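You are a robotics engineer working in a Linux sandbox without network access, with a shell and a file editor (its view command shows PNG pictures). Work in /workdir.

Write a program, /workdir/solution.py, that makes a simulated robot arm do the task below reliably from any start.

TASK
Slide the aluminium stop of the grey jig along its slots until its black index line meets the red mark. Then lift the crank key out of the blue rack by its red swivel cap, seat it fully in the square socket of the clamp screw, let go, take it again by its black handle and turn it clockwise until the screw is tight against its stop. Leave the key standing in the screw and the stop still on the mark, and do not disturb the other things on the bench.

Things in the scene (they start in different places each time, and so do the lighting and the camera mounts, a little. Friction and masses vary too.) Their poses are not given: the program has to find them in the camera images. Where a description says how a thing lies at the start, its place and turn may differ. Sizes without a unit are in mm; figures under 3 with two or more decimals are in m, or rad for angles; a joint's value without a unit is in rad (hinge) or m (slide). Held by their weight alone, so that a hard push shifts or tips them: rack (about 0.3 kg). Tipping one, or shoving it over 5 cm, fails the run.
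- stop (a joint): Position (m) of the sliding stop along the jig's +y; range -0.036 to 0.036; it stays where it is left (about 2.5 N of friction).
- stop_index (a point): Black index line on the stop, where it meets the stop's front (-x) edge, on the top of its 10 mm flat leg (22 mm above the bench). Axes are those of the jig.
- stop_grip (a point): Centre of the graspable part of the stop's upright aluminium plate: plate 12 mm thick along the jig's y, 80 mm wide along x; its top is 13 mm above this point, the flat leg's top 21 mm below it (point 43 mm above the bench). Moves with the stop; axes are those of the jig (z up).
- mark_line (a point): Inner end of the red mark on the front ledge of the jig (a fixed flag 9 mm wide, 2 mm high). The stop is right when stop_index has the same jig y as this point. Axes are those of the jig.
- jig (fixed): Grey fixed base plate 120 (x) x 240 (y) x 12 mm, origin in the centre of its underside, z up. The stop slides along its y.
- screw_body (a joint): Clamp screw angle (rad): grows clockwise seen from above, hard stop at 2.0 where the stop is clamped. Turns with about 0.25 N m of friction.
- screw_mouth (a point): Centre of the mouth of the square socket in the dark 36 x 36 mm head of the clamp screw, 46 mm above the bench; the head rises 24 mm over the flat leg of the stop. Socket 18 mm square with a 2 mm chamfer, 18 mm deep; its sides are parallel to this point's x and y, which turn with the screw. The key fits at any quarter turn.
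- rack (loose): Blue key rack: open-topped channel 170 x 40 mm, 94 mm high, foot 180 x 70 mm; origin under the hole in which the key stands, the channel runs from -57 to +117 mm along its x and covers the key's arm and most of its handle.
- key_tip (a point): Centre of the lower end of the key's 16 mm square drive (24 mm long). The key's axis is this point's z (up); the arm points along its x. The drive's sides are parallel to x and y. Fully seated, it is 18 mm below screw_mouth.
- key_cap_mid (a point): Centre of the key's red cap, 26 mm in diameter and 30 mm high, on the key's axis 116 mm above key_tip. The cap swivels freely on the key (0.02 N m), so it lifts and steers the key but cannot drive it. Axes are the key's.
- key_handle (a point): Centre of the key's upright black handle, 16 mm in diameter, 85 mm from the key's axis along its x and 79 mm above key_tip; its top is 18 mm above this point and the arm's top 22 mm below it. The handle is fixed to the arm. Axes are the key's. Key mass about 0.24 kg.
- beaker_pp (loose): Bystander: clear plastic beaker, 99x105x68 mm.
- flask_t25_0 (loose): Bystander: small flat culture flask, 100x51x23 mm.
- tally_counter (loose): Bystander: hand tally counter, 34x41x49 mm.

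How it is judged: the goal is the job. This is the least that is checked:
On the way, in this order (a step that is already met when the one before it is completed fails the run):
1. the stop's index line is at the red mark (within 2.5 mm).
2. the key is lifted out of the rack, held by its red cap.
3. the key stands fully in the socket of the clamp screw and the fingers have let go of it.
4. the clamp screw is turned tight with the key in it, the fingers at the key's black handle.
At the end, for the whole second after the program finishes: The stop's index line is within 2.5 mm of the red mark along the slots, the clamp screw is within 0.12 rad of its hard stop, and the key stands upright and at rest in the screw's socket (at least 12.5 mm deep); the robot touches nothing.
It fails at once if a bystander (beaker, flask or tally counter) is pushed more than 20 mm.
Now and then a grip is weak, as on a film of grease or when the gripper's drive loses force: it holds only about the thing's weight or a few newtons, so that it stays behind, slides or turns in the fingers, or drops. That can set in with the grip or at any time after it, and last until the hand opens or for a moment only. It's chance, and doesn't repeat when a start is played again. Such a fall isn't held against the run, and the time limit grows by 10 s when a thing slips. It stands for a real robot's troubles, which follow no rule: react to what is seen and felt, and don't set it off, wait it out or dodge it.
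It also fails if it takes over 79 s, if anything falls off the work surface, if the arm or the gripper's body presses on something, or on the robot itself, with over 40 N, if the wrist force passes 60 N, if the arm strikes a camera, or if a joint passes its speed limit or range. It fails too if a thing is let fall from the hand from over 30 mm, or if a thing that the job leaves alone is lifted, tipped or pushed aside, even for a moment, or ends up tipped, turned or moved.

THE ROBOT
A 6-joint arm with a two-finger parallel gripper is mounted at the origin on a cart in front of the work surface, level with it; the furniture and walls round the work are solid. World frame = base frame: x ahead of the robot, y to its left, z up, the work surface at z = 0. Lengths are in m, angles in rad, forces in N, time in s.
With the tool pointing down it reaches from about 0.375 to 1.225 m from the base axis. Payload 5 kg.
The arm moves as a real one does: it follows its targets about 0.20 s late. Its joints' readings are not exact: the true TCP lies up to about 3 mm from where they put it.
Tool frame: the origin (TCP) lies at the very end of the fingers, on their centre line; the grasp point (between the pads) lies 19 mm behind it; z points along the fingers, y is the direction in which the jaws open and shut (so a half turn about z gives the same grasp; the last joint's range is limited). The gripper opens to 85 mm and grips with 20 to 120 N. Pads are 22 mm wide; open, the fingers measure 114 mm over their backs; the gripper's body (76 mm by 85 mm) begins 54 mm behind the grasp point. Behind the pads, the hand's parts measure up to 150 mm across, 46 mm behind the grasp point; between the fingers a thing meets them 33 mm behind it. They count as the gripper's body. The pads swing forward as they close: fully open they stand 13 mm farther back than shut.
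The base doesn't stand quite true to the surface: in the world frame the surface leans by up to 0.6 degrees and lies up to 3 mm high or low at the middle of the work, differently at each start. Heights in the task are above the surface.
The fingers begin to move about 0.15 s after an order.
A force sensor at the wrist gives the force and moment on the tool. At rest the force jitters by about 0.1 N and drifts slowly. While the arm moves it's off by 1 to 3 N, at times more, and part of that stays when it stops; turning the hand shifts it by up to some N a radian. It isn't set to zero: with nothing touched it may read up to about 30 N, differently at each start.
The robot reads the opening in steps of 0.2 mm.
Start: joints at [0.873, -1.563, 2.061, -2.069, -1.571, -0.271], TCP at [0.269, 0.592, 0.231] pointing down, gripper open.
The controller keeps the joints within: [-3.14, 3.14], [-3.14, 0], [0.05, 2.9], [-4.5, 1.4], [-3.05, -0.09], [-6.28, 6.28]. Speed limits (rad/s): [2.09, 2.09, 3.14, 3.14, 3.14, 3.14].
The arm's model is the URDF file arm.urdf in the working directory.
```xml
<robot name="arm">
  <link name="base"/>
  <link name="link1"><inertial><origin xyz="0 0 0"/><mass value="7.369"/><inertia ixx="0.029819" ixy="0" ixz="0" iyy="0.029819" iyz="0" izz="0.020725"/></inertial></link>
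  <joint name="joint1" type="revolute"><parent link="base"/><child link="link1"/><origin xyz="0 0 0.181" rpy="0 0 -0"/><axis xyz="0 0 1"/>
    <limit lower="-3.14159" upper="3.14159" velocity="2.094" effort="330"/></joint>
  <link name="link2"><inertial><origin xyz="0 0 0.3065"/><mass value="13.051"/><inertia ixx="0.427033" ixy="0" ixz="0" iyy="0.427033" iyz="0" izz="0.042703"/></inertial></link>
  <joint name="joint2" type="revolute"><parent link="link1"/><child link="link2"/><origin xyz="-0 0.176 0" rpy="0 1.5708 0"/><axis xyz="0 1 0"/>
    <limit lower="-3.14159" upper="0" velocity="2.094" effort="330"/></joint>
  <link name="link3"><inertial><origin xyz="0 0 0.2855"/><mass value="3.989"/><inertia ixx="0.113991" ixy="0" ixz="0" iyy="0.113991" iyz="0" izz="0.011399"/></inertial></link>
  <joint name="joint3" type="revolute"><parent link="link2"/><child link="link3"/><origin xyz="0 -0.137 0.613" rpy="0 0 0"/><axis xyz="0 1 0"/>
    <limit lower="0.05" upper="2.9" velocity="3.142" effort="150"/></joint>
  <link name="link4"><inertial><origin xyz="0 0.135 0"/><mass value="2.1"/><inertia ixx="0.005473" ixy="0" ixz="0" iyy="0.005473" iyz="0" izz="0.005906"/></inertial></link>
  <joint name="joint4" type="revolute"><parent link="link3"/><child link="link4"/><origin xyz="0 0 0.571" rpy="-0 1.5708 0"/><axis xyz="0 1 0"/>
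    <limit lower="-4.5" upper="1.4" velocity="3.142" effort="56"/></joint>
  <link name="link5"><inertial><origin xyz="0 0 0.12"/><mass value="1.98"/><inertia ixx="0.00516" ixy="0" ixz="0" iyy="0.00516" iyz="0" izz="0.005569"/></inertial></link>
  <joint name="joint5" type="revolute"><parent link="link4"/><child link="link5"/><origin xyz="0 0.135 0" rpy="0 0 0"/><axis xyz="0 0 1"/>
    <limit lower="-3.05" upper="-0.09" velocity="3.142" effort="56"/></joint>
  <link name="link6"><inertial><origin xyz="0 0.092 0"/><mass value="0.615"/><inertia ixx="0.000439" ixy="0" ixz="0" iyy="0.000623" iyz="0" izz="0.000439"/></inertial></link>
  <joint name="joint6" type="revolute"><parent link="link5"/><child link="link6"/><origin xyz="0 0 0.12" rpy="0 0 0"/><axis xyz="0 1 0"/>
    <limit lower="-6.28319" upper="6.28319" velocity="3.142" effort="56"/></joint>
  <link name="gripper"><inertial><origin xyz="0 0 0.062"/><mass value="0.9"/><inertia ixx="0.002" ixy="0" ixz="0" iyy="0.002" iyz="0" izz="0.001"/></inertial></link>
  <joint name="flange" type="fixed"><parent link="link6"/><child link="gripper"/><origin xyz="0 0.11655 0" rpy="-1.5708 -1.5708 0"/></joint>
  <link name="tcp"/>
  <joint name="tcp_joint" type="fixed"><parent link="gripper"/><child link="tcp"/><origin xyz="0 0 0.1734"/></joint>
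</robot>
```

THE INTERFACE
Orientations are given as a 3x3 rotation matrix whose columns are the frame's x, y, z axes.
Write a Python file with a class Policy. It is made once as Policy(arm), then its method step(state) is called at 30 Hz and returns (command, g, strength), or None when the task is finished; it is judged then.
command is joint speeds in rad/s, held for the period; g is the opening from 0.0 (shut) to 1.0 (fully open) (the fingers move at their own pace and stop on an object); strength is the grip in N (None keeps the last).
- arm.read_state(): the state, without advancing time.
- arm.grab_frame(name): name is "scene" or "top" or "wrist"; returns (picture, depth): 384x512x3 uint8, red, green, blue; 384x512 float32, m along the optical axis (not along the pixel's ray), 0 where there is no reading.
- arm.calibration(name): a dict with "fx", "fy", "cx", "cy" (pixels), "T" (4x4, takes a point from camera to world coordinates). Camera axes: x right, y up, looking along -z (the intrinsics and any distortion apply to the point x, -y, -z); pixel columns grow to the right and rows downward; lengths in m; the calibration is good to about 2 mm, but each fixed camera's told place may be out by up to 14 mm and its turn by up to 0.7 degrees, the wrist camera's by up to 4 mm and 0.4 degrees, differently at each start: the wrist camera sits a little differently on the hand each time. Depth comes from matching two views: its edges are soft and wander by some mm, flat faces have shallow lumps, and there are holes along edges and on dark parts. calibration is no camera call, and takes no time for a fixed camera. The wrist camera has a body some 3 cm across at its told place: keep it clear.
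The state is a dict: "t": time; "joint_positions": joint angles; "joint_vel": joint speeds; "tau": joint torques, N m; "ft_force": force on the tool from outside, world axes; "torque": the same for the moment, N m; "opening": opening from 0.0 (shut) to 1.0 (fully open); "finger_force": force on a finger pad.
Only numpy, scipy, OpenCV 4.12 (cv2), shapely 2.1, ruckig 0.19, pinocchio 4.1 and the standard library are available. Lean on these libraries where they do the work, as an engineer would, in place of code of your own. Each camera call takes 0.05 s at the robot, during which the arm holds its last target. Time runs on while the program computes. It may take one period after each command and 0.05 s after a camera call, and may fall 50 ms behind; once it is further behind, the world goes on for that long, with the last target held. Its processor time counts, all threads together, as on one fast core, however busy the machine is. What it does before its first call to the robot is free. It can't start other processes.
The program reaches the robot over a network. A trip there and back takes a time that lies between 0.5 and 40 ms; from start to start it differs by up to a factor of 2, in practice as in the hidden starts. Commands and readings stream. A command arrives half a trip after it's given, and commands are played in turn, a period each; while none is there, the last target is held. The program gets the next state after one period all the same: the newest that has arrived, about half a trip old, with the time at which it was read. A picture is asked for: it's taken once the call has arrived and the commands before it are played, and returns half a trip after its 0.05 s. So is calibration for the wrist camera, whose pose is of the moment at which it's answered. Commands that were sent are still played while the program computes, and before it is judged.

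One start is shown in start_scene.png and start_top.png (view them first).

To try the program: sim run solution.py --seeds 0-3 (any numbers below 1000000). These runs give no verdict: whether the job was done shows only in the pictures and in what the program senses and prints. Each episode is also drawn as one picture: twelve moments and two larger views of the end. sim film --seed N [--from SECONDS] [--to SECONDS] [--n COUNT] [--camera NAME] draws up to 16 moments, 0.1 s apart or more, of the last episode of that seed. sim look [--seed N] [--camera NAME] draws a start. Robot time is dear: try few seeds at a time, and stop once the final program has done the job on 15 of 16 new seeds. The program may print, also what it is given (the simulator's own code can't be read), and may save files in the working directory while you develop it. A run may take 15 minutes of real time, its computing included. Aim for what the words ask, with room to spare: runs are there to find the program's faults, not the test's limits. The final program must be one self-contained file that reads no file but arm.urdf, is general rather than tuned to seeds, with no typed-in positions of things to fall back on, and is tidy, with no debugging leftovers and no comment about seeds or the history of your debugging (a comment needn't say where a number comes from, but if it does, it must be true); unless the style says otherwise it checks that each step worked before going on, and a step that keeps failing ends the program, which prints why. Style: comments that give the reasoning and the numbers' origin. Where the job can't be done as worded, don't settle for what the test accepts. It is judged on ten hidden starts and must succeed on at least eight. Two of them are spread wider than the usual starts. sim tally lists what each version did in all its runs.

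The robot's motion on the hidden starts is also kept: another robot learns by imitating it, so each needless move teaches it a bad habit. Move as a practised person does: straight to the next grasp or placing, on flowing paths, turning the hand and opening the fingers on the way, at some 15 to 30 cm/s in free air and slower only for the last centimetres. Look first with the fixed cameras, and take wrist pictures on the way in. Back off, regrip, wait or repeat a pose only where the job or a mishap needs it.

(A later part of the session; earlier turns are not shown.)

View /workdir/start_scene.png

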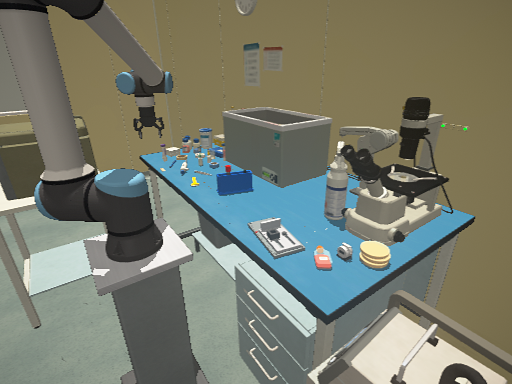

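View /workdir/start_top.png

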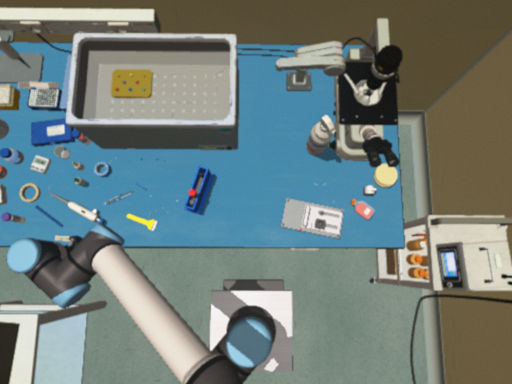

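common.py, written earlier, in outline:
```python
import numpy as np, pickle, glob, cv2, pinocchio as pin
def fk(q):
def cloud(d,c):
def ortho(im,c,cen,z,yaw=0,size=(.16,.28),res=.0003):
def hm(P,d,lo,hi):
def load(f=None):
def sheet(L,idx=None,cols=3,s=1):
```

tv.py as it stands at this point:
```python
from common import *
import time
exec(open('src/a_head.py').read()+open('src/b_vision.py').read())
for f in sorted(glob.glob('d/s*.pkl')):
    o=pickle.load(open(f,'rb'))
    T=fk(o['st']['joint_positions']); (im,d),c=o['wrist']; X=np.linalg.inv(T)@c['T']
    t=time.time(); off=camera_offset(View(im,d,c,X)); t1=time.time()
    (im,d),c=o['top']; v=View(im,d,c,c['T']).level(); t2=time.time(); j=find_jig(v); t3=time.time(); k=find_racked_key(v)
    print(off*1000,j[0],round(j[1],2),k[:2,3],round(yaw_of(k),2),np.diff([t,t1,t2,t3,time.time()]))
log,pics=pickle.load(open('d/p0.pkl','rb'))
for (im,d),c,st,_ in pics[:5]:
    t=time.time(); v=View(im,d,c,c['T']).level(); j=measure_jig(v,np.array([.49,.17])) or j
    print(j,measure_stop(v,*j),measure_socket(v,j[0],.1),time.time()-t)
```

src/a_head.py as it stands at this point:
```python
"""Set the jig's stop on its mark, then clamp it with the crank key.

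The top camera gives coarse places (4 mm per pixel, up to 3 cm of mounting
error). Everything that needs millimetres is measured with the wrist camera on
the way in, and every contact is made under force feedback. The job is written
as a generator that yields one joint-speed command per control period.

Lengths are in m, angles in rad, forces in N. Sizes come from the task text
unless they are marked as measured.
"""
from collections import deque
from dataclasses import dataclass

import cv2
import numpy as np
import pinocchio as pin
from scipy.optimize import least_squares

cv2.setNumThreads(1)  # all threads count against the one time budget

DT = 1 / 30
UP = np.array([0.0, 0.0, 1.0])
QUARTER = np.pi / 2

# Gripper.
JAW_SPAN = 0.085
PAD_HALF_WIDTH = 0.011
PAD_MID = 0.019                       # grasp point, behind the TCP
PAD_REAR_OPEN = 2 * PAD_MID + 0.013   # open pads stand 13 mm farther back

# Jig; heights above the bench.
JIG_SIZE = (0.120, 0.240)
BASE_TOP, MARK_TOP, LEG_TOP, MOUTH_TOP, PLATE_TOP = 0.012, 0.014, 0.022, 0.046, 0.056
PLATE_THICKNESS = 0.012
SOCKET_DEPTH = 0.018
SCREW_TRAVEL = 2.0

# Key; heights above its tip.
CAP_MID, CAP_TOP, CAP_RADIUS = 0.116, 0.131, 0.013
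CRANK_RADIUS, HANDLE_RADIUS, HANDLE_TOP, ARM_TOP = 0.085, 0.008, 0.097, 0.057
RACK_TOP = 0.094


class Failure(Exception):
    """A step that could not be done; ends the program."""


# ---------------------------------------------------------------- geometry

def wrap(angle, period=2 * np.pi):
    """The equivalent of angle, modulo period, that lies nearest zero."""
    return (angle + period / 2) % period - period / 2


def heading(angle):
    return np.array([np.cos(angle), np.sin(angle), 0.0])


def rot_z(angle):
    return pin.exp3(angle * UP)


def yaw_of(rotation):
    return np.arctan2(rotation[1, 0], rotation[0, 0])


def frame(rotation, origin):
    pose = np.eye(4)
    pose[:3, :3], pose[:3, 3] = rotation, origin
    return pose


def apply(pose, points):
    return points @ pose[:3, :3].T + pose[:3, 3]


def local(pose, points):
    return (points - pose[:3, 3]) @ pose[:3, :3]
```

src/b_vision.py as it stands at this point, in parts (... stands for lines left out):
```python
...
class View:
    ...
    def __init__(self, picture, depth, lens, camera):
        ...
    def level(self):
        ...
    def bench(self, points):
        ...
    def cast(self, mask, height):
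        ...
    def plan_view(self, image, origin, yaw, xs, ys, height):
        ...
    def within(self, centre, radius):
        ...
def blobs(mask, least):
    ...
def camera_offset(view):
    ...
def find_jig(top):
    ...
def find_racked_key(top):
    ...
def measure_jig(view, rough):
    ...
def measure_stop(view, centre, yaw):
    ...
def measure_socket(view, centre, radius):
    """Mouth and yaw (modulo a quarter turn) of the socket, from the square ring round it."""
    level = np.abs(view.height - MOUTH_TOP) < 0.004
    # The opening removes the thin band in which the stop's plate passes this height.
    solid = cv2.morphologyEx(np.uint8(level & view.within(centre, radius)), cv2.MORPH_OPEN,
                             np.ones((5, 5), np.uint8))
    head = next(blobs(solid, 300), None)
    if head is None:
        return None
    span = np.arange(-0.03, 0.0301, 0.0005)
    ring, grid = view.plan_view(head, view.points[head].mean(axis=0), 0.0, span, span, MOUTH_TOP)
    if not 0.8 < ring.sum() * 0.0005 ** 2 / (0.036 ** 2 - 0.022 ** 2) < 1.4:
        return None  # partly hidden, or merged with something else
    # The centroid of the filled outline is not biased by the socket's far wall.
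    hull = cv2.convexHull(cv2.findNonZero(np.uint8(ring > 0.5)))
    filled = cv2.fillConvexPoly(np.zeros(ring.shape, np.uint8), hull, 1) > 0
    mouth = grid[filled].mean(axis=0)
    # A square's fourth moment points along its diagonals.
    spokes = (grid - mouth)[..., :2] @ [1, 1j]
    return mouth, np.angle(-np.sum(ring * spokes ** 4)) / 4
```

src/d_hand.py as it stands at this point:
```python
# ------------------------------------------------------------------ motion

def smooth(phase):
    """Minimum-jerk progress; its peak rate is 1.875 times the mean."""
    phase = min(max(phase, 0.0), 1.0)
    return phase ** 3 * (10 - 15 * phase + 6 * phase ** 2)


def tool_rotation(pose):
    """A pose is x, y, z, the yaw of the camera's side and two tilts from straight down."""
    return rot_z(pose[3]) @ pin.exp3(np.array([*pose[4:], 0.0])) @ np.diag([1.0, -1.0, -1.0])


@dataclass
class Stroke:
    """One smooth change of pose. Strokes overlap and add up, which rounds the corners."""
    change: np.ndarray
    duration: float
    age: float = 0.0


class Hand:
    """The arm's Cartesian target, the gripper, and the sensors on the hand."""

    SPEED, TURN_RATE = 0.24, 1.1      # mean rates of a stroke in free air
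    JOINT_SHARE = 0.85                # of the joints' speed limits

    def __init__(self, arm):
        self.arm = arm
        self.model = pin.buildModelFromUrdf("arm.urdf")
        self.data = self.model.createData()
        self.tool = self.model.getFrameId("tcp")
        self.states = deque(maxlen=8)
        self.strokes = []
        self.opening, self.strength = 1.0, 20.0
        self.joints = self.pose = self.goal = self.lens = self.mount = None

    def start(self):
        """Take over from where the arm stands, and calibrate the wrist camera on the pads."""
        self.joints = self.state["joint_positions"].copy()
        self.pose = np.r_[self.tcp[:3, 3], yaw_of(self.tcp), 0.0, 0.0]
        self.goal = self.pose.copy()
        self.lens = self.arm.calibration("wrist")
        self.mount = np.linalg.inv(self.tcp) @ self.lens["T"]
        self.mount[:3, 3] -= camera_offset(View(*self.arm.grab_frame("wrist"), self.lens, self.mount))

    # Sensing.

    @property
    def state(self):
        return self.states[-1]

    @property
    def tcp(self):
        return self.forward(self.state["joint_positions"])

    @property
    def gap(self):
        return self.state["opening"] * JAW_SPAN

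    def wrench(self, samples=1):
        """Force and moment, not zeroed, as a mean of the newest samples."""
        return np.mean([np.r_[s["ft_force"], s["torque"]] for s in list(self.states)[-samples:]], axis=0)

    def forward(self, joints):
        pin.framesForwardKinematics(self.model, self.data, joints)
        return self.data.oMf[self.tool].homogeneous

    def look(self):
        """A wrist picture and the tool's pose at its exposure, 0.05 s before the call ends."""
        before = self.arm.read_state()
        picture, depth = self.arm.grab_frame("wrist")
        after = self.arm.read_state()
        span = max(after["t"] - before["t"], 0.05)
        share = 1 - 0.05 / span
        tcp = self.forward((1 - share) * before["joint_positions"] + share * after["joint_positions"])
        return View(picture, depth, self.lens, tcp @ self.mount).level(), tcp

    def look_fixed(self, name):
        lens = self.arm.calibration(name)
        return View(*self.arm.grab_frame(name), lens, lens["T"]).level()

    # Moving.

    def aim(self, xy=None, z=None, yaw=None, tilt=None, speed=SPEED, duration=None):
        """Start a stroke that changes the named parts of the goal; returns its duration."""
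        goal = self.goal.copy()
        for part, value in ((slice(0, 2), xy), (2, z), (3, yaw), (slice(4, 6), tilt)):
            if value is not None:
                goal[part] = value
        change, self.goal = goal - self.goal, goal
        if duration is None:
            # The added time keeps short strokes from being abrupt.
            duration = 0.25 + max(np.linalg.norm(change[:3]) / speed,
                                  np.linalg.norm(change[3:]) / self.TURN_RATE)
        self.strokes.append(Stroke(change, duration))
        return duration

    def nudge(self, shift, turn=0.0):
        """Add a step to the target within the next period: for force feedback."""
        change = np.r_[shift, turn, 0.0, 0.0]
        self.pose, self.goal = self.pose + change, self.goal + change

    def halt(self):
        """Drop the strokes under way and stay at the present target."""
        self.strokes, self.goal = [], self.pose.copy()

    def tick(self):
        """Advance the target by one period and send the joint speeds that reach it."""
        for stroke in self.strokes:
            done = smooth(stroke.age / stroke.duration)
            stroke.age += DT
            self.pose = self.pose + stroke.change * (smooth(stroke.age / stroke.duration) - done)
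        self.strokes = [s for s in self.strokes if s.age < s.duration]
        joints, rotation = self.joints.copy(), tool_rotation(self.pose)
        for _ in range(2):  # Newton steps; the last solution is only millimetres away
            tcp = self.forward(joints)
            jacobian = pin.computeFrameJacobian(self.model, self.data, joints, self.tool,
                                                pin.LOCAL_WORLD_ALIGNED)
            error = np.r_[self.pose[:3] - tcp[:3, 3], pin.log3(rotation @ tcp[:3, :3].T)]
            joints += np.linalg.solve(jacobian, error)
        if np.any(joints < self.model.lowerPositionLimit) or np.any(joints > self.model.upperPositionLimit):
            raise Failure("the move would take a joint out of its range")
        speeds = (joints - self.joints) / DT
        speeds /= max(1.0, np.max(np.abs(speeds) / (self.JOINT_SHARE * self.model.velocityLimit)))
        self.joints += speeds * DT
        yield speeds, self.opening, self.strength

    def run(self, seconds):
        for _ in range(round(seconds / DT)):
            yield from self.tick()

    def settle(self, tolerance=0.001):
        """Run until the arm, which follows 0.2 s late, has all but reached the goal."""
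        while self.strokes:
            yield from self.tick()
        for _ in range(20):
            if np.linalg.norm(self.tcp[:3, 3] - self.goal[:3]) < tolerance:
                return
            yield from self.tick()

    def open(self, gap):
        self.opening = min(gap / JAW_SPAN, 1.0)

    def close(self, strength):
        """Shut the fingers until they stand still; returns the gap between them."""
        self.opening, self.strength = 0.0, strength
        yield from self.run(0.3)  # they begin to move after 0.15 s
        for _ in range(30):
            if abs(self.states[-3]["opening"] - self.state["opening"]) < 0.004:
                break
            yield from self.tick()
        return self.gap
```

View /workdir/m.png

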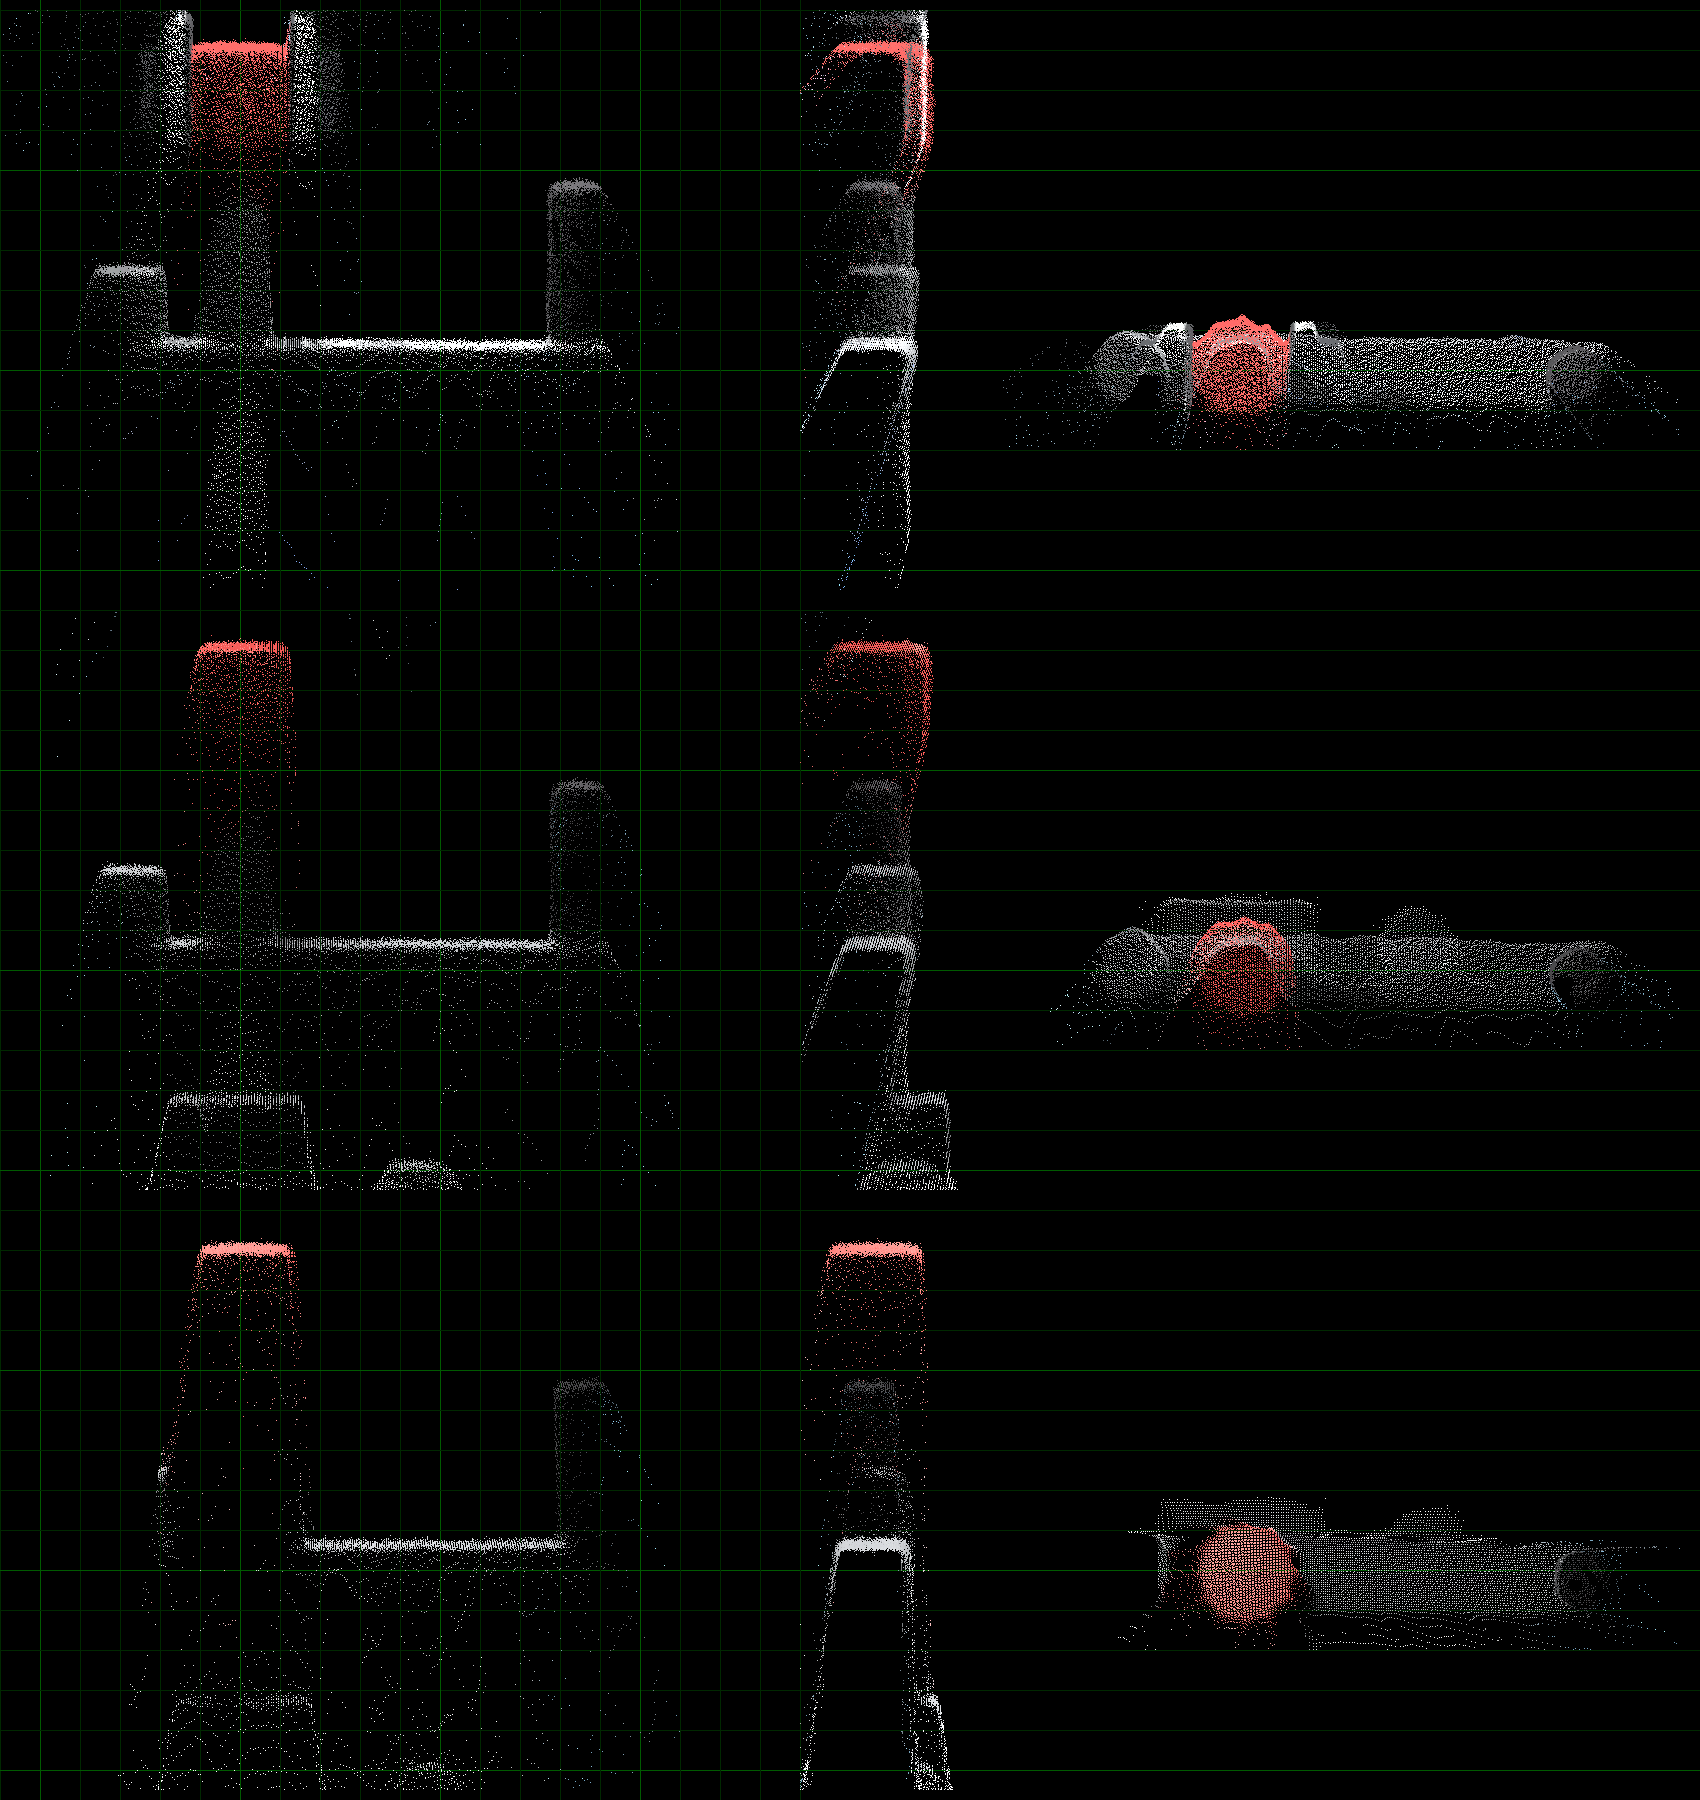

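```bash
cd /workdir; cat > src/c_key.py <<'E'
# The key in its own frame. Upright cylinders are (x, radius, bottom, top), boxes are
# (centre, half sizes). Shaft, counterweight and arm were measured in wrist depth pictures.
KEY_CYLINDERS = [(0.0, CAP_RADIUS, 0.101, CAP_TOP), (0.0, 0.008, 0.024, 0.101),
                 (CRANK_RADIUS, HANDLE_RADIUS, ARM_TOP, HANDLE_TOP), (-0.028, 0.010, ARM_TOP, 0.075)]
KEY_BOXES = [((0.0, 0.0, 0.012), (0.008, 0.008, 0.012)), ((0.033, 0.0, 0.051), (0.061, 0.009, 0.006))]
# Points along the middle of shaft, arm, handle and counterweight, some 8 mm under the surface.
KEY_SKELETON = np.vstack([np.linspace((0, 0, 0.008), (0, 0, 0.095), 9),
                          np.linspace((0.015, 0, 0.051), (CRANK_RADIUS, 0, 0.051), 8),
                          np.linspace((CRANK_RADIUS, 0, 0.062), (CRANK_RADIUS, 0, 0.090), 4),
                          np.linspace((-0.026, 0, 0.053), (-0.028, 0, 0.068), 2)])
KEY_TURNS = Rotation.random(12000, random_state=0).as_matrix()  # about 7 degrees apart


def key_distance(points):
    """Signed distance of points in the key's frame from its surface."""
    x, y, z = points.T
    excess = [np.array([np.hypot(x - at, y) - radius, np.abs(z - (low + high) / 2) - (high - low) / 2])
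              for at, radius, low, high in KEY_CYLINDERS]
    excess += [(np.abs(points - centre) - half).T for centre, half in KEY_BOXES]
    return np.min([np.linalg.norm(np.maximum(e, 0), axis=0) + np.minimum(e.max(axis=0), 0)
                   for e in excess], axis=0)


def cap_of(key):
    return apply(key, CAP_MID * UP)


def lean_of(key):
    return np.arccos(np.clip(key[2, 2], -1, 1))


def find_caps(view, near):
    """Centres of the red spots that have the cap's size, the nearest first."""
    caps = []
    for spot in blobs(view.red & view.valid, 6):
        area = spot.sum() * (np.median(view.depth[spot]) / view.lens["fx"]) ** 2
        if 250e-6 < area < 1500e-6:  # 530 mm^2 end on, 940 mm^2 slantwise
            surface = np.median(view.points[spot], axis=0)
            ray = surface - view.camera[:3, 3]
            caps.append(surface + CAP_RADIUS * ray / np.linalg.norm(ray))
    return sorted(caps, key=lambda cap: np.linalg.norm(cap - near))


def key_support(view, mask, skeletons):
    """Shares of skeleton points that the picture confirms, and that it sees straight through."""
    x, y, z = np.moveaxis(local(view.camera, skeletons), -1, 0)
    cols = np.rint(view.lens["cx"] - view.lens["fx"] * x / z).astype(int)
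    rows = np.rint(view.lens["cy"] + view.lens["fy"] * y / z).astype(int)
    pixel = rows.clip(0, mask.shape[0] - 1), cols.clip(0, mask.shape[1] - 1)
    seen = (pixel[0] == rows) & (pixel[1] == cols) & view.valid[pixel]
    buried = -z - view.depth[pixel]
    confirmed = seen & mask[pixel] & (buried > -0.002) & (buried < 0.025)
    return confirmed.mean(axis=-1), (seen & (buried < -0.004)).mean(axis=-1)


def fit_key(view, mask, key):
    """Refine a pose of the key on the depth points; None if the picture does not bear it out."""
    middle = np.array([0.02, 0.0, 0.08])  # turning about here decouples turn from shift
    cloud = view.points[mask & view.within(apply(key, middle), 0.12)].astype(float)
    cloud = cloud[::1 + len(cloud) // 2000]
    # A wide pass pulls the model in; a narrow one ignores the smeared depth at edges.
    for gate, scale, count in ((0.015, 0.003, 250), (0.003, 0.0006, 700)):
        points = local(key, cloud)
        points = points[key_distance(points) < gate]
        if len(points) < 60:
            return None
        points = points[::1 + len(points) // count]

        def moved(step):
            turn = pin.exp3(step[3:])
            return frame(turn, step[:3] + middle - turn @ middle)

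        fit = least_squares(lambda step: key_distance(local(moved(step), points)), np.zeros(6),
                            loss="cauchy", f_scale=scale, x_scale=[0.01] * 3 + [0.2] * 3,
                            max_nfev=12, ftol=1e-3)
        key = key @ moved(fit.x)
    confirmed, refuted = key_support(view, mask, apply(key, KEY_SKELETON))
    return key if confirmed > 0.4 and refuted < 0.15 else None


def find_key(view, mask, guess):
    """The key's pose: from the guess if that fits, else from a search of all turns about its cap."""
    for cap in find_caps(view, cap_of(guess))[:2]:
        key = fit_key(view, mask, frame(guess[:3, :3], guess[:3, 3] + cap - cap_of(guess)))
        if key is not None:
            return key
        skeletons = (KEY_SKELETON - CAP_MID * UP) @ KEY_TURNS.transpose(0, 2, 1) + cap
        confirmed, refuted = key_support(view, mask, skeletons)
        for turn in KEY_TURNS[np.argsort(refuted - confirmed)[:3]]:
            key = fit_key(view, mask, frame(turn, cap - CAP_MID * turn[:, 2]))
            if key is not None:
                return key
    return None


E
sed -i 's/^from scipy.optimize import least_squares/from scipy.interpolate import CubicHermiteSpline\nfrom scipy.optimize import least_squares\nfrom scipy.spatial.transform import Rotation/' src/a_head.py
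cat > tk.py <<'E'
from common import *
import time
exec(''.join(open('src/'+f).read() for f in ('a_head.py','b_vision.py','c_key.py')))
L=load('d/probe2.pkl')
for k in (6,7,8,9,10,12,13,14,15,16):
    p,d,c,t=L['views'][k]; v=View(p,d,c,c['T']).level(); tcp=c['T']@np.linalg.inv(L['mount'])
    x,y,z=np.moveaxis(local(tcp,v.points),-1,0); gap=[s['opening'] for s,*_ in L['log'] if s['t']<=t][-1]*.085
    mask=v.valid&~v.blue&(v.height>(.05 if k>9 else .01))&~((z<.003)&(abs(y)>gap/2-.001)&(abs(y)<gap/2+.03)&(abs(x)<.02))
    for name,yaw in (('near',(.2 if k<10 else -.456)+.12),('far',2.5)):
        t0=time.time(); K=find_key(v,mask,frame(rot_z(yaw),[.5,0,0]))
        if K is None: print(k,name,None); continue
        print(k,name,np.round(K[:3,3]*1000,1),'%.3f'%yaw_of(K),np.round(np.degrees(K[:2,2]),2),'tool',np.round(local(tcp,K[:3,3])*1000,1),np.round(key_support(v,mask,apply(K,KEY_SKELETON)),2),'%.3f'%(time.time()-t0))
E
OMP_NUM_THREADS=1 python3 tk.py
```

```text
6 near [528.7 -61.3   9.4] 0.171 [ 0.38 -1.21] tool [  0.4  -2.8 190.6] [0.61 0.  ] 0.028
6 far [528.7 -61.2   9.4] 0.170 [ 0.39 -1.27] tool [  0.4  -2.8 190.6] [0.61 0.  ] 0.063
7 near None
7 far None
8 near None
8 far None
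9 near [529.1 -62.9 122.9] 0.178 [ 0.44 -0.  ] tool [ -0.7  -0.7 100.3] [0.78 0.  ] 0.019
9 far [529.2 -62.8 122.9] 0.180 [ 0.47 -0.07] tool [ -0.6  -0.6 100.3] [0.78 0.  ] 0.055
10 near [472.3 151.7 123.5] -0.475 [ 0.23 -0.33] tool [ -0.6  -0.6 100.3] [0.74 0.  ] 0.018
10 far [472.3 151.7 123.5] -0.475 [ 0.24 -0.33] tool [ -0.6  -0.6 100.3] [0.74 0.  ] 0.049
12 near [472.  152.9  65.6] -0.477 [ 0.2  -0.61] tool [ -0.3  -0.8 100.2] [0.83 0.  ] 0.018
12 far [471.8 152.6  65.6] -0.476 [ 0.41 -0.33] tool [ -0.6  -0.8 100.2] [0.74 0.  ] 0.049
13 near [472.6 152.7  32.6] -0.477 [ 0.65 -0.41] tool [ -1.   -1.7 100.1] [0.83 0.  ] 0.021
13 far [472.5 152.8  32.7] -0.478 [ 0.71 -0.46] tool [ -0.9  -1.9 100.1] [0.87 0.  ] 0.049
14 near [473.2 152.6  33. ] -0.477 [ 0.26 -0.47] tool [-0.1  0.2 98.5] [0.83 0.  ] 0.019
14 far [473.1 152.5  33. ] -0.476 [ 0.29 -0.42] tool [-0.3  0.2 98.5] [0.83 0.  ] 0.051
15 near [472.5 152.1  33.2] -0.479 [ 0.35 -0.11] tool [ -1.   -0.3 157.3] [0.57 0.  ] 0.019
15 far [472.8 152.1  33.1] -0.477 [ 0.29 -0.25] tool [ -0.8  -0.  157.4] [0.57 0.  ] 0.054
16 near [474.2 151.7  32.6] -0.476 [-0.32 -0.54] tool [ 82.5  -2.1 158.8] [0.48 0.  ] 0.018
16 far [473.9 151.4  32.6] -0.478 [-0.25 -0.33] tool [ 82.7  -2.5 158.8] [0.43 0.  ] 0.054
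```

```bash
cd /workdir; python3 - <<'E'
s=open('src/c_key.py').read()
s=s.replace("confirmed > 0.4 and","confirmed > 0.33 and")
open('src/c_key.py','w').write(s)

s=open('src/a_head.py').read()
s=s.replace('''

# ---------------------------------------------------------------- geometry''','''

class Mishap(Exception):
    """A step went wrong in a way that is worth another try."""


# ---------------------------------------------------------------- geometry''')
s=s.replace("PLATE_THICKNESS = 0.012\n","PLATE_THICKNESS = 0.012\nPLATE_Y = 0.06                        # measured: the middle of the plate's travel\n")
s=s.replace("SCREW_TRAVEL = 2.0\n","SCREW_TRAVEL = 2.0\nDRIVE_PLAY = 0.135                    # a 16 mm square turns this far in an 18 mm one\n")
s=s.replace('''def rot_z(''','''def unit(vector):
    return vector / np.linalg.norm(vector)


def rot_z(''')
open('src/a_head.py','w').write(s)

s=open('src/b_vision.py').read()
s=s.replace('''    if head is None:
        return None
    span''','''    if head is None or head.sum() > head[3:-3, 3:-3].sum():
        return None  # missing, or cut by the picture's edge
    span''')
open('src/b_vision.py','w').write(s)

s=open('src/d_hand.py').read()
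s=s.replace('''@dataclass
class Stroke''','''def pose_of(tcp, yaw_near):
    """The pose that puts the tool at the 4x4 frame tcp, with its yaw unwrapped near yaw_near."""
    rotation = tcp[:3, :3] @ np.diag([1.0, -1.0, -1.0])
    yaw = np.arctan2(rotation[1, 0] - rotation[0, 1], rotation[0, 0] + rotation[1, 1])
    return np.r_[tcp[:3, 3], yaw_near + wrap(yaw - yaw_near), pin.log3(rot_z(-yaw) @ rotation)[:2]]


def swung(pose, pivot, angle):
    """The pose after a turn about the vertical through pivot."""
    return np.r_[pivot + rot_z(angle) @ (pose[:3] - pivot), pose[3] + angle, pose[4:]]


def backed(pose, distance):
    """The pose drawn back along the fingers."""
    return np.r_[pose[:3] - distance * tool_rotation(pose)[:, 2], pose[3:]]


@dataclass
class Stroke''')
a=s.index("        span = max(after"); b=s.index("        return View(picture, depth, self.lens, tcp")
s=s[:a]+'''        path = CubicHermiteSpline([min(before["t"], after["t"] - 0.05), after["t"]],
                                  [before["joint_positions"], after["joint_positions"]],
                                  [before["joint_vel"], after["joint_vel"]])
        tcp = self.forward(path(after["t"] - 0.05))
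'''+s[b:]
a=s.index("        joints, rotation = self.joints.copy()"); b=s.index("        speeds = (joints")
s=s[:a]+'''        joints = self.solve(self.pose, self.joints, 2)
        if not self.in_range(joints):
            raise Failure("the move would take a joint out of its range")
'''+s[b:]
s=s.replace('''    # Moving.
''','''    # Planning.

    # Spheres (x, y, z, radius) round fingers, knuckles, body and camera, in the tool's frame.
    HULL = np.array([(0, -0.025, -0.02, 0.018), (0, 0.025, -0.02, 0.018), (0, -0.04, -0.07, 0.03),
                     (0, 0.04, -0.07, 0.03), (0, 0, -0.12, 0.05), (0, 0, -0.19, 0.05),
                     (0.073, 0.013, -0.143, 0.025)])

    def solve(self, pose, joints, steps):
        """Inverse kinematics by Newton steps from the given joints."""
        rotation = tool_rotation(pose)
        for _ in range(steps):
            tcp = self.forward(joints)
            jacobian = pin.computeFrameJacobian(self.model, self.data, joints, self.tool,
                                                pin.LOCAL_WORLD_ALIGNED)
            error = np.r_[pose[:3] - tcp[:3, 3], pin.log3(rotation @ tcp[:3, :3].T)]
            joints = joints + np.clip(np.linalg.solve(jacobian, error), -0.4, 0.4)
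        return joints

    def in_range(self, joints, margin=0.02):
        return np.all((joints > self.model.lowerPositionLimit + margin)
                      & (joints < self.model.upperPositionLimit - margin))

    def links(self, joints):
        """Points along the arm, from its base to its fingertips."""
        tip = self.forward(joints)[:3, 3]
        knots = [joint.translation for joint in self.data.oMi] + [tip]
        return np.vstack([np.linspace(a, b, 8) for a, b in zip(knots, knots[1:])])

    def crowding(self, pose, obstacles):
        """Cost of a pose: 0 with 4 cm of room, 10 when touching, 100 when out of reach.

        Obstacles are points seen from above and count as solid down to the bench.
        """
        seed = self.joints - np.r_[np.zeros(5), pose[3] - self.pose[3]]
        joints = self.solve(pose, seed, 10)
        tcp = self.forward(joints)
        if not self.in_range(joints, 0.15) or np.linalg.norm(tcp[:3, 3] - pose[:3]) > 0.001:
            return 100.0
        centres = np.vstack([apply(tcp, self.HULL[:, :3])] + [self.data.oMi[i].translation for i in (4, 5, 6)])
        radii = np.r_[self.HULL[:, 3], [0.07] * 3]  # the wrist's three housings
        apart = centres[:, None] - obstacles
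        apart[..., 2] = np.maximum(apart[..., 2], 0)
        room = np.min(np.linalg.norm(apart, axis=2) - radii[:, None], initial=1.0)
        # Close to its base the arm folds up tightly.
        return 10 * max(0, 1 - room / 0.04) + 60 * max(0, 0.385 - np.hypot(*pose[:2]))

    # Moving.
''')
s=s.replace('''    def nudge(''','''    def aim_over(self, pose, **pace):
        """A stroke for all of a pose but its height."""
        return self.aim(xy=pose[:2], yaw=pose[3], tilt=pose[4:], **pace)

    def arc(self, pose, over):
        """Up to the height over, across, and down; returns above pose with the hand still sinking."""
        if over > self.goal[2]:
            yield from self.run(0.55 * self.aim(z=over))
        across = self.aim_over(pose)
        yield from self.run(0.7 * across)
        self.aim(z=pose[2], duration=0.3 * across + 0.25 + abs(self.goal[2] - pose[2]) / self.SPEED)
        yield from self.run(0.3 * across + 0.1)

    def home_in(self, pose):
        """The last of an approach: line up sideways first, and finish along the fingers."""
        away = (self.goal[:3] - pose[:3]) @ -tool_rotation(pose)[:, 2]
        above = backed(pose, away)
        lining = self.aim_over(above, z=above[2], speed=0.15)
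        self.aim_over(pose, z=pose[2], duration=max(lining + 0.3, 0.3 + away / 0.12))
        yield from self.settle(0.002)

    def nudge(''')
s=s.replace('''    def tick(self):''','''    def give_way(self, load, slack):
        """Yield to a force beyond slack newtons.

        Contacts are about 12 N/mm stiff (measured), so 0.2 mm/s per N relaxes
        them in 0.4 s: as fast as the arm's 0.2 s lag allows without ringing.
        """
        size = np.linalg.norm(load)
        if size > slack:
            self.nudge(load / size * min(0.0002 * (size - slack), 0.01) * DT)

    def tick(self):''')
open('src/d_hand.py','w').write(s)
E
cat > src/e_policy.py <<'E'
# ----------------------------------------------------------------- the job

class Policy:
    TRIES = 4
    CAP_GRIP_AT = CAP_MID - PAD_MID     # TCP above the tip, with the pads centred on the cap
    HANDLE_GRIP_AT = ARM_TOP + 0.007    # fingertips just clear of the key's arm

    def __init__(self, arm):
        self.hand = Hand(arm)
        self.job = self.work()
        self.obstacles = None           # points of tall things on the bench
        self.jig = self.jig_yaw = None
        self.plate = None               # centre of the top of the stop's plate
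        self.mouth = self.socket_yaw = None
        self.key = None                 # 4x4 pose, as last seen

    def step(self, state):
        self.hand.states.append(state)
        try:
            return next(self.job, None)
        except Failure as failure:
            print(f"Stopped: {failure}.")
            return None

    def work(self):
        self.hand.start()
        self.survey()
        yield from self.approach_jig()
        yield from self.insist("setting the stop", self.slide_stop)
        yield from self.insist("seating the key", self.place_key)
        yield from self.insist("tightening the screw", self.tighten)
        print("Done: the stop is on the mark and the screw is tight.")

    def insist(self, name, step):
        """Run a step until it works. A step takes up from where its last try left off."""
        for attempt in range(self.TRIES):
            try:
                return (yield from step(attempt > 0))
            except Mishap as mishap:
                print(f"{self.hand.state['t']:.1f} s, {name}: {mishap}.")
        raise Failure(f"{name} failed {self.TRIES} times")

    # Finding things.

    def survey(self):
        """Rough places of jig and key, and the tall things to keep the hand away from."""
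        top = self.hand.look_fixed("top")
        self.jig, self.jig_yaw = find_jig(top)
        self.key = find_racked_key(top)
        # The erosion drops the smeared rims of the depth picture.
        tall = cv2.erode(np.uint8((top.height > 0.06) & (top.height < 0.8)), np.ones((2, 2), np.uint8)) > 0
        tall &= ~top.within(self.key[:3, 3], 2 * CAP_RADIUS)
        points = np.c_[top.points[..., :2][tall], top.height[tall]]
        points = points[np.unique(np.rint(points / 0.02) @ [1e6, 1e3, 1], return_index=True)[1]]
        points = points[np.linalg.norm(points[:, :2] - self.jig[:2], axis=1) < 0.7]
        self.obstacles = points[KDTree(self.hand.links(self.hand.joints)).query(points)[0] > 0.16]

    def safe_height(self):
        """A height at which the fingers pass over the racked key."""
        return self.jig[2] + CAP_TOP + 0.045

    def approach_jig(self):
        """Come in over the stop, camera to the jig's front, and measure the jig on the way."""
        hand, rough = self.hand, self.jig
        self.jig[2] = 0.0  # the top camera's height is worse than the told one
        hand.open(0.045)
        above = rough + PLATE_Y * heading(self.jig_yaw + QUARTER)
        pose = np.r_[above[:2], 0.12, self.jig_yaw + np.pi, 0.0, 0.0]
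        yield from hand.arc(pose, self.safe_height())
        for _ in range(self.TRIES):
            view, _ = hand.look()
            jig = measure_jig(view, rough)
            socket = jig and measure_socket(view, jig[0], JIG_SIZE[1] / 2)
            if socket:
                break
            hand.aim(xy=(jig[0] if jig else rough)[:2], z=0.2)  # a wider view
            yield from hand.settle()
        else:
            raise Failure("the wrist camera cannot make out the jig and its screw")
        (self.jig, self.jig_yaw), (self.mouth, self.socket_yaw) = jig, socket
        # The top camera's error at the jig holds nearly as well for the things round it.
        error = self.jig - rough
        self.key[:3, 3] += error
        self.obstacles += error
        self.first_view = view

    def read_stop(self, view):
        """How far the stop still has to go along the jig's +y."""
        reading = measure_stop(view, self.jig, self.jig_yaw)
        if reading is None:
            raise Mishap("the index line or the mark is not in view")
        self.plate, distance = reading
        return distance

    def see_key(self, guess):
        """Find the key in a wrist picture; returns its pose and the tool's."""
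        view, tcp = self.hand.look()
        x, y, z = cv2.split(cv2.transform(view.points, np.linalg.inv(tcp)[:3]))
        beside = np.abs(y) - self.hand.gap / 2
        fingers = (z < 0.003) & (np.abs(x) < 0.02) & (beside > -0.001) & (beside < 0.03)
        jig = ((view.within(self.jig, 0.135) & (view.height < LEG_TOP + 0.003))
               | (view.within(self.mouth, 0.027) & (view.height < MOUTH_TOP + 0.003)))
        mask = (view.height > 0.005) & ~view.blue & ~fingers & ~jig
        key = find_key(view, mask, guess(tcp) if callable(guess) else guess)
        if key is None:
            raise Mishap("the key is not in view")
        self.key = key
        return key, tcp

    def is_seated(self):
        """Whether the key, as last seen, stands on the socket's floor (to within 3 mm)."""
        offset = self.key[:3, 3] - self.mouth
        return (np.hypot(*offset[:2]) < 0.006 and offset[2] < 0.003 - SOCKET_DEPTH
                and lean_of(self.key) < 0.15)

    # Step 1: the stop.

    def slide_stop(self, again):
        """Pinch the plate, slide it by the measured distance and check the result."""
        hand, along = self.hand, heading(self.jig_yaw + QUARTER)
        yaw = hand.goal[3] + wrap(self.jig_yaw + np.pi - hand.goal[3])
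        view, self.first_view = self.first_view, None
        hand.open(0.045)
        if view is None:
            yield from hand.run(0.3)
            above = self.jig + PLATE_Y * along if self.plate is None else self.plate
            yield from hand.arc(np.r_[above[:2], self.jig[2] + 0.11, yaw, 0.0, 0.0], self.jig[2] + 0.11)
            view, _ = hand.look()
        distance = self.read_stop(view)
        if again and abs(distance) < 0.001:
            return
        # The fingertips stop 8 mm above the flat leg.
        yield from hand.home_in(np.r_[self.plate[:2], self.jig[2] + LEG_TOP + 0.008, yaw, 0.0, 0.0])
        zero = hand.wrench(2)[:3]
        if abs((yield from hand.close(25.0)) - PLATE_THICKNESS) > 0.004:
            raise Mishap("the fingers did not close on the plate")
        for _ in range(3):
            hand.aim(xy=(hand.goal[:3] + distance * along)[:2], speed=0.07)
            # Only the slots guide the stop: yield across them, and up and down.
            while hand.strokes or abs((hand.goal[:3] - hand.tcp[:3, 3]) @ along) > 0.0007:
                load = hand.wrench(2)[:3] - zero
                if abs(load @ along) > 25:
                    hand.retract()
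                    raise Mishap("the stop is jammed")
                hand.give_way(load - (load @ along) * along, 3.0)
                yield from hand.tick()
            view, tcp = hand.look()
            distance = self.read_stop(view) - (hand.goal[:3] - tcp[:3, 3]) @ along
            if abs(distance) < 0.0008:
                break
            if abs(hand.gap - PLATE_THICKNESS) > 0.004:
                raise Mishap("the grip on the plate gave way")
        hand.open(0.05)
        yield from hand.run(0.2)
        yield from hand.run(0.5 * hand.aim(z=self.safe_height()))
        distance = self.read_stop(hand.look()[0])
        if abs(distance) > 0.0015:
            raise Mishap(f"the index is {1000 * distance:.1f} mm off the mark")

    # Step 2: the key into the socket.

    def place_key(self, again):
        if again:
            yield from self.search_key()
            if self.is_seated():
                return
        held = yield from self.take_key()
        yield from self.insert_key(held)

    def cap_grasps(self, key):
        """Ways to hold the cap, as poses.

        A standing key is taken end on with the jaws along its arm: the camera
        then sees the whole crank side on. A fallen key is taken slantwise from
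        its cap's end, so that the hand leans no more once the key is upright.
        """
        axis, grasps = key[:3, 2], []
        if lean_of(key) < 0.6:
            point = apply(key, self.CAP_GRIP_AT * UP)
            choices = [(side * key[:3, 0], -axis) for side in (1, -1)]
        else:
            point = cap_of(key) - 0.004 * axis - 0.002 * UP
            outward = unit(axis * [1, 1, 0])
            choices = [(side * np.cross(UP, outward), -np.cos(lean) * UP - np.sin(lean) * outward)
                       for lean in (0.8, 0.55, 0.3) for side in (1, -1)]
        for jaws, fingers in choices:
            tcp = frame(np.c_[np.cross(jaws, fingers), jaws, fingers], point)
            grasps.append(pose_of(tcp, self.hand.goal[3]))
        return grasps

    def take_key(self):
        """Grip the cap and lift the key clear; returns the key's pose in the tool's frame."""
        hand = self.hand

        def cost(pose):
            slant = np.arccos(np.clip(-tool_rotation(pose)[:, 2] @ self.key[:3, 2], -1, 1))
            return hand.crowding(pose, self.obstacles) + 0.5 * abs(pose[3] - hand.goal[3]) + 3 * slant

        grasp = min(self.cap_grasps(self.key), key=cost)
        hand.open(0.05)
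        yield from hand.arc(backed(grasp, 0.06), self.safe_height())
        self.see_key(self.key)
        grasp = min(self.cap_grasps(self.key), key=lambda pose: np.linalg.norm(pose[3:] - hand.goal[3:]))
        yield from hand.home_in(grasp)
        held = np.linalg.inv(frame(tool_rotation(grasp), grasp[:3])) @ self.key
        yield from hand.close(80.0)
        self.check_grip()
        # Straight up until the tip is 25 mm above the rack's rim.
        lifting = hand.aim(z=self.jig[2] + RACK_TOP + 0.025 + self.CAP_GRIP_AT, speed=0.17)
        yield from self.carry(0.8 * lifting)
        return held

    def check_grip(self):
        if abs(self.hand.gap - 2 * CAP_RADIUS) > 0.005:
            raise Mishap("the cap is not between the fingers")

    def carry(self, seconds):
        for _ in range(round(seconds / DT)):
            self.check_grip()
            yield from self.hand.tick()

    def see_held_key(self, held):
        """Where the key now is in the hand: it may have slid, tipped or swivelled."""
        key, tcp = self.see_key(lambda tcp: tcp @ held)
        return np.linalg.inv(tcp) @ key

    def seat_pose(self, held, arm_yaw, yaw_near):
        """The hand's pose with the key's tip on the socket's floor and its arm at arm_yaw."""
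        key = frame(rot_z(arm_yaw), self.mouth - SOCKET_DEPTH * UP)
        return pose_of(key @ np.linalg.inv(held), yaw_near)

    def handle_pose(self, key, yaw_near):
        """Jaws across the crank's arm, so that a pad pushes the handle; camera over the cap."""
        point = apply(key, np.array([CRANK_RADIUS, 0.0, self.HANDLE_GRIP_AT]))
        return np.r_[point, yaw_near + wrap(yaw_of(key) + np.pi - yaw_near), 0.0, 0.0]

    def choose_quarter(self, held):
        """Of the four ways the key fits, the least turn that leaves room for the whole crank."""
        hand = self.hand

        def cost(arm_yaw):
            seat = self.seat_pose(held, arm_yaw, hand.goal[3])
            start = self.handle_pose(frame(rot_z(arm_yaw), self.mouth - SOCKET_DEPTH * UP), seat[3])
            sweep = [swung(start, self.mouth, -turn) for turn in np.linspace(0, SCREW_TRAVEL + 0.1, 5)]
            near = self.obstacles[np.linalg.norm(self.obstacles[:, :2] - self.mouth[:2], axis=1) < 0.45]
            return max(hand.crowding(pose, near) for pose in [seat, *sweep]) + abs(seat[3] - hand.goal[3])

        return min(self.socket_yaw + QUARTER * np.arange(4), key=cost)

    def insert_key(self, held):
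        """Carry the key over, lower it into the socket by feel, check it and let go."""
        hand = self.hand
        arm_yaw = self.choose_quarter(held)
        seat = self.seat_pose(held, arm_yaw, hand.goal[3])
        across = hand.aim_over(seat)
        yield from self.carry(0.7 * across)
        hand.aim(z=seat[2] + SOCKET_DEPTH + 0.025, duration=0.3 * across + 0.45)
        yield from self.carry(0.3 * across)
        held = self.see_held_key(held)
        for _ in range(self.TRIES):
            seat = self.seat_pose(held, arm_yaw, hand.goal[3])
            lining = hand.aim_over(seat, speed=0.1)
            yield from self.carry(hand.aim(z=seat[2] + SOCKET_DEPTH + 0.003, duration=lining + 0.3) - 0.1)
            yield from self.press_home(seat[2])
            held = self.see_held_key(held)
            if self.is_seated():
                hand.open(0.05)
                yield from hand.run(0.25)
                return
            # Stand back, away from the camera, so that it sees the socket and the key together.
            print(f"{hand.state['t']:.1f} s: the key did not go in; looking again.")
            yield from self.carry(0.7 * hand.aim(z=hand.goal[2] + 0.05))
            hand.aim(xy=(seat[:3] - 0.035 * heading(seat[3]))[:2])
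            yield from hand.settle()
            self.mouth, socket_yaw = measure_socket(hand.look()[0], self.mouth, 0.035) or (self.mouth, arm_yaw)
            arm_yaw += wrap(socket_yaw - arm_yaw, QUARTER)
            held = self.see_held_key(held)
        raise Failure("the key does not go into the socket")

    def press_home(self, floor):
        """Lower the key until it bears on something, letting the chamfer steer it sideways."""
        hand = self.hand
        zero, blocked = hand.wrench(6)[:3], 0
        while blocked < 5 and hand.goal[2] > floor - 0.005:
            self.check_grip()
            load = hand.wrench()[:3] - zero
            hand.give_way(load * [1, 1, 0], 2.0)
            if load[2] > 4.0:
                # The target runs ahead of the arm: take that lead back at once.
                hand.nudge(UP * max(0.0, hand.tcp[2, 3] - 0.0007 - hand.pose[2]))
                blocked += 1
            else:
                # Slowly at the rim and at the floor, where contact may come.
                speed = np.interp(hand.goal[2] - floor, [0.001, 0.005, 0.011, 0.015], [0.01, 0.035, 0.035, 0.018])
                hand.nudge(-speed * DT * UP)
            yield from hand.tick()

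    def search_key(self):
        """After a mishap: let go, rise and look where the key has got to."""
        hand = self.hand
        hand.halt()
        hand.open(0.06)
        yield from hand.run(0.3)
        hand.aim(z=max(hand.goal[2], self.jig[2] + 0.24), tilt=(0, 0))
        yield from hand.settle(0.005)
        self.see_key(self.key)

    # Step 3: the screw.

    def tighten(self, again):
        """Take the handle, crank until the screw is tight, let go and check the whole."""
        hand = self.hand
        hand.open(0.045)
        if again:
            yield from self.search_key()
            if not self.is_seated():
                yield from self.insist("seating the key", self.place_key)
        over = self.mouth[2] - SOCKET_DEPTH + CAP_TOP + 0.02
        above = self.handle_pose(self.key, hand.goal[3])
        above[2] = over - 0.02
        yield from hand.arc(above, over)
        self.see_key(self.key)
        if not self.is_seated():
            raise Mishap("the key does not stand in the socket")
        yield from hand.home_in(self.handle_pose(self.key, hand.goal[3]))
        if abs((yield from hand.close(40.0)) - 2 * HANDLE_RADIUS) > 0.004:
            raise Mishap("the fingers did not close on the handle")
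        yield from self.crank()
        hand.open(0.045)
        yield from hand.run(0.25)
        hand.aim(z=over)
        yield from hand.settle(0.005)
        self.see_key(self.key)
        print('END', self.is_seated(), wrap(yaw_of(self.key)-self.jig_yaw+2,QUARTER), measure_stop(hand.look()[0],self.jig,self.jig_yaw))

    def crank(self):
        """Swing the hand clockwise about the screw until the moment on it rises sharply."""
        hand = self.hand
        start = (self.jig_yaw - self.socket_yaw + 0.1) % QUARTER - 0.1
        expected = SCREW_TRAVEL - start + DRIVE_PLAY + wrap(yaw_of(self.key) - self.socket_yaw, QUARTER)
        print('start',start,'expected',expected)
        turned, rate, moments = 0.0, 0.0, []
        zero = hand.wrench(2)
        while turned < expected + 0.4:
            load = hand.wrench(2) - zero
            spoke = hand.tcp[:3, 3] - self.mouth
            moments.append(np.cross(spoke, load[:3])[2] + load[5])
            if len(moments) > 12 and moments[-1] - np.median(moments[-30:-6]) > 0.6:
                print('tight',turned,moments[-1])
                break
            radial = unit(spoke * [1, 1, 0])
            hand.give_way((load[:3] @ radial) * radial + load[2] * UP, 5.0)
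            rate = min(rate + 3 * DT, 1.3, 0.2 + np.sqrt(4 * max(0, expected - 0.1 - turned)))
            step = swung(hand.pose, self.mouth, -rate * DT) - hand.pose
            hand.nudge(step[:3], step[3])
            turned += rate * DT
            yield from hand.tick()
        hand.retract()
        yield from hand.run(0.2)
        self.key = frame(rot_z(hand.pose[3] + np.pi), self.key[:3, 3])
E
python3 - <<'E'
s=open('/workdir/src/d_hand.py').read()
s=s.replace('''    def give_way(''','''    def retract(self):
        """Halt, and take the target back to where the arm has actually got."""
        self.pose = pose_of(self.tcp, self.pose[3])
        self.halt()

    def give_way(''')
open('/workdir/src/d_hand.py','w').write(s)
E
sed -i 's/^from scipy.spatial.transform/from scipy.spatial import KDTree\n&/' src/a_head.py
cat > mk.sh <<'E'
cat src/a_head.py src/b_vision.py src/c_key.py src/d_hand.py src/e_policy.py > solution.py
cat solution.py src/z_log.py > dev.py
E
sh mk.sh; sim run dev.py --seeds 1;python3 -c "
from common import *
L=load(); trace(L,3,30,3); sheet(L,None,4)"
```

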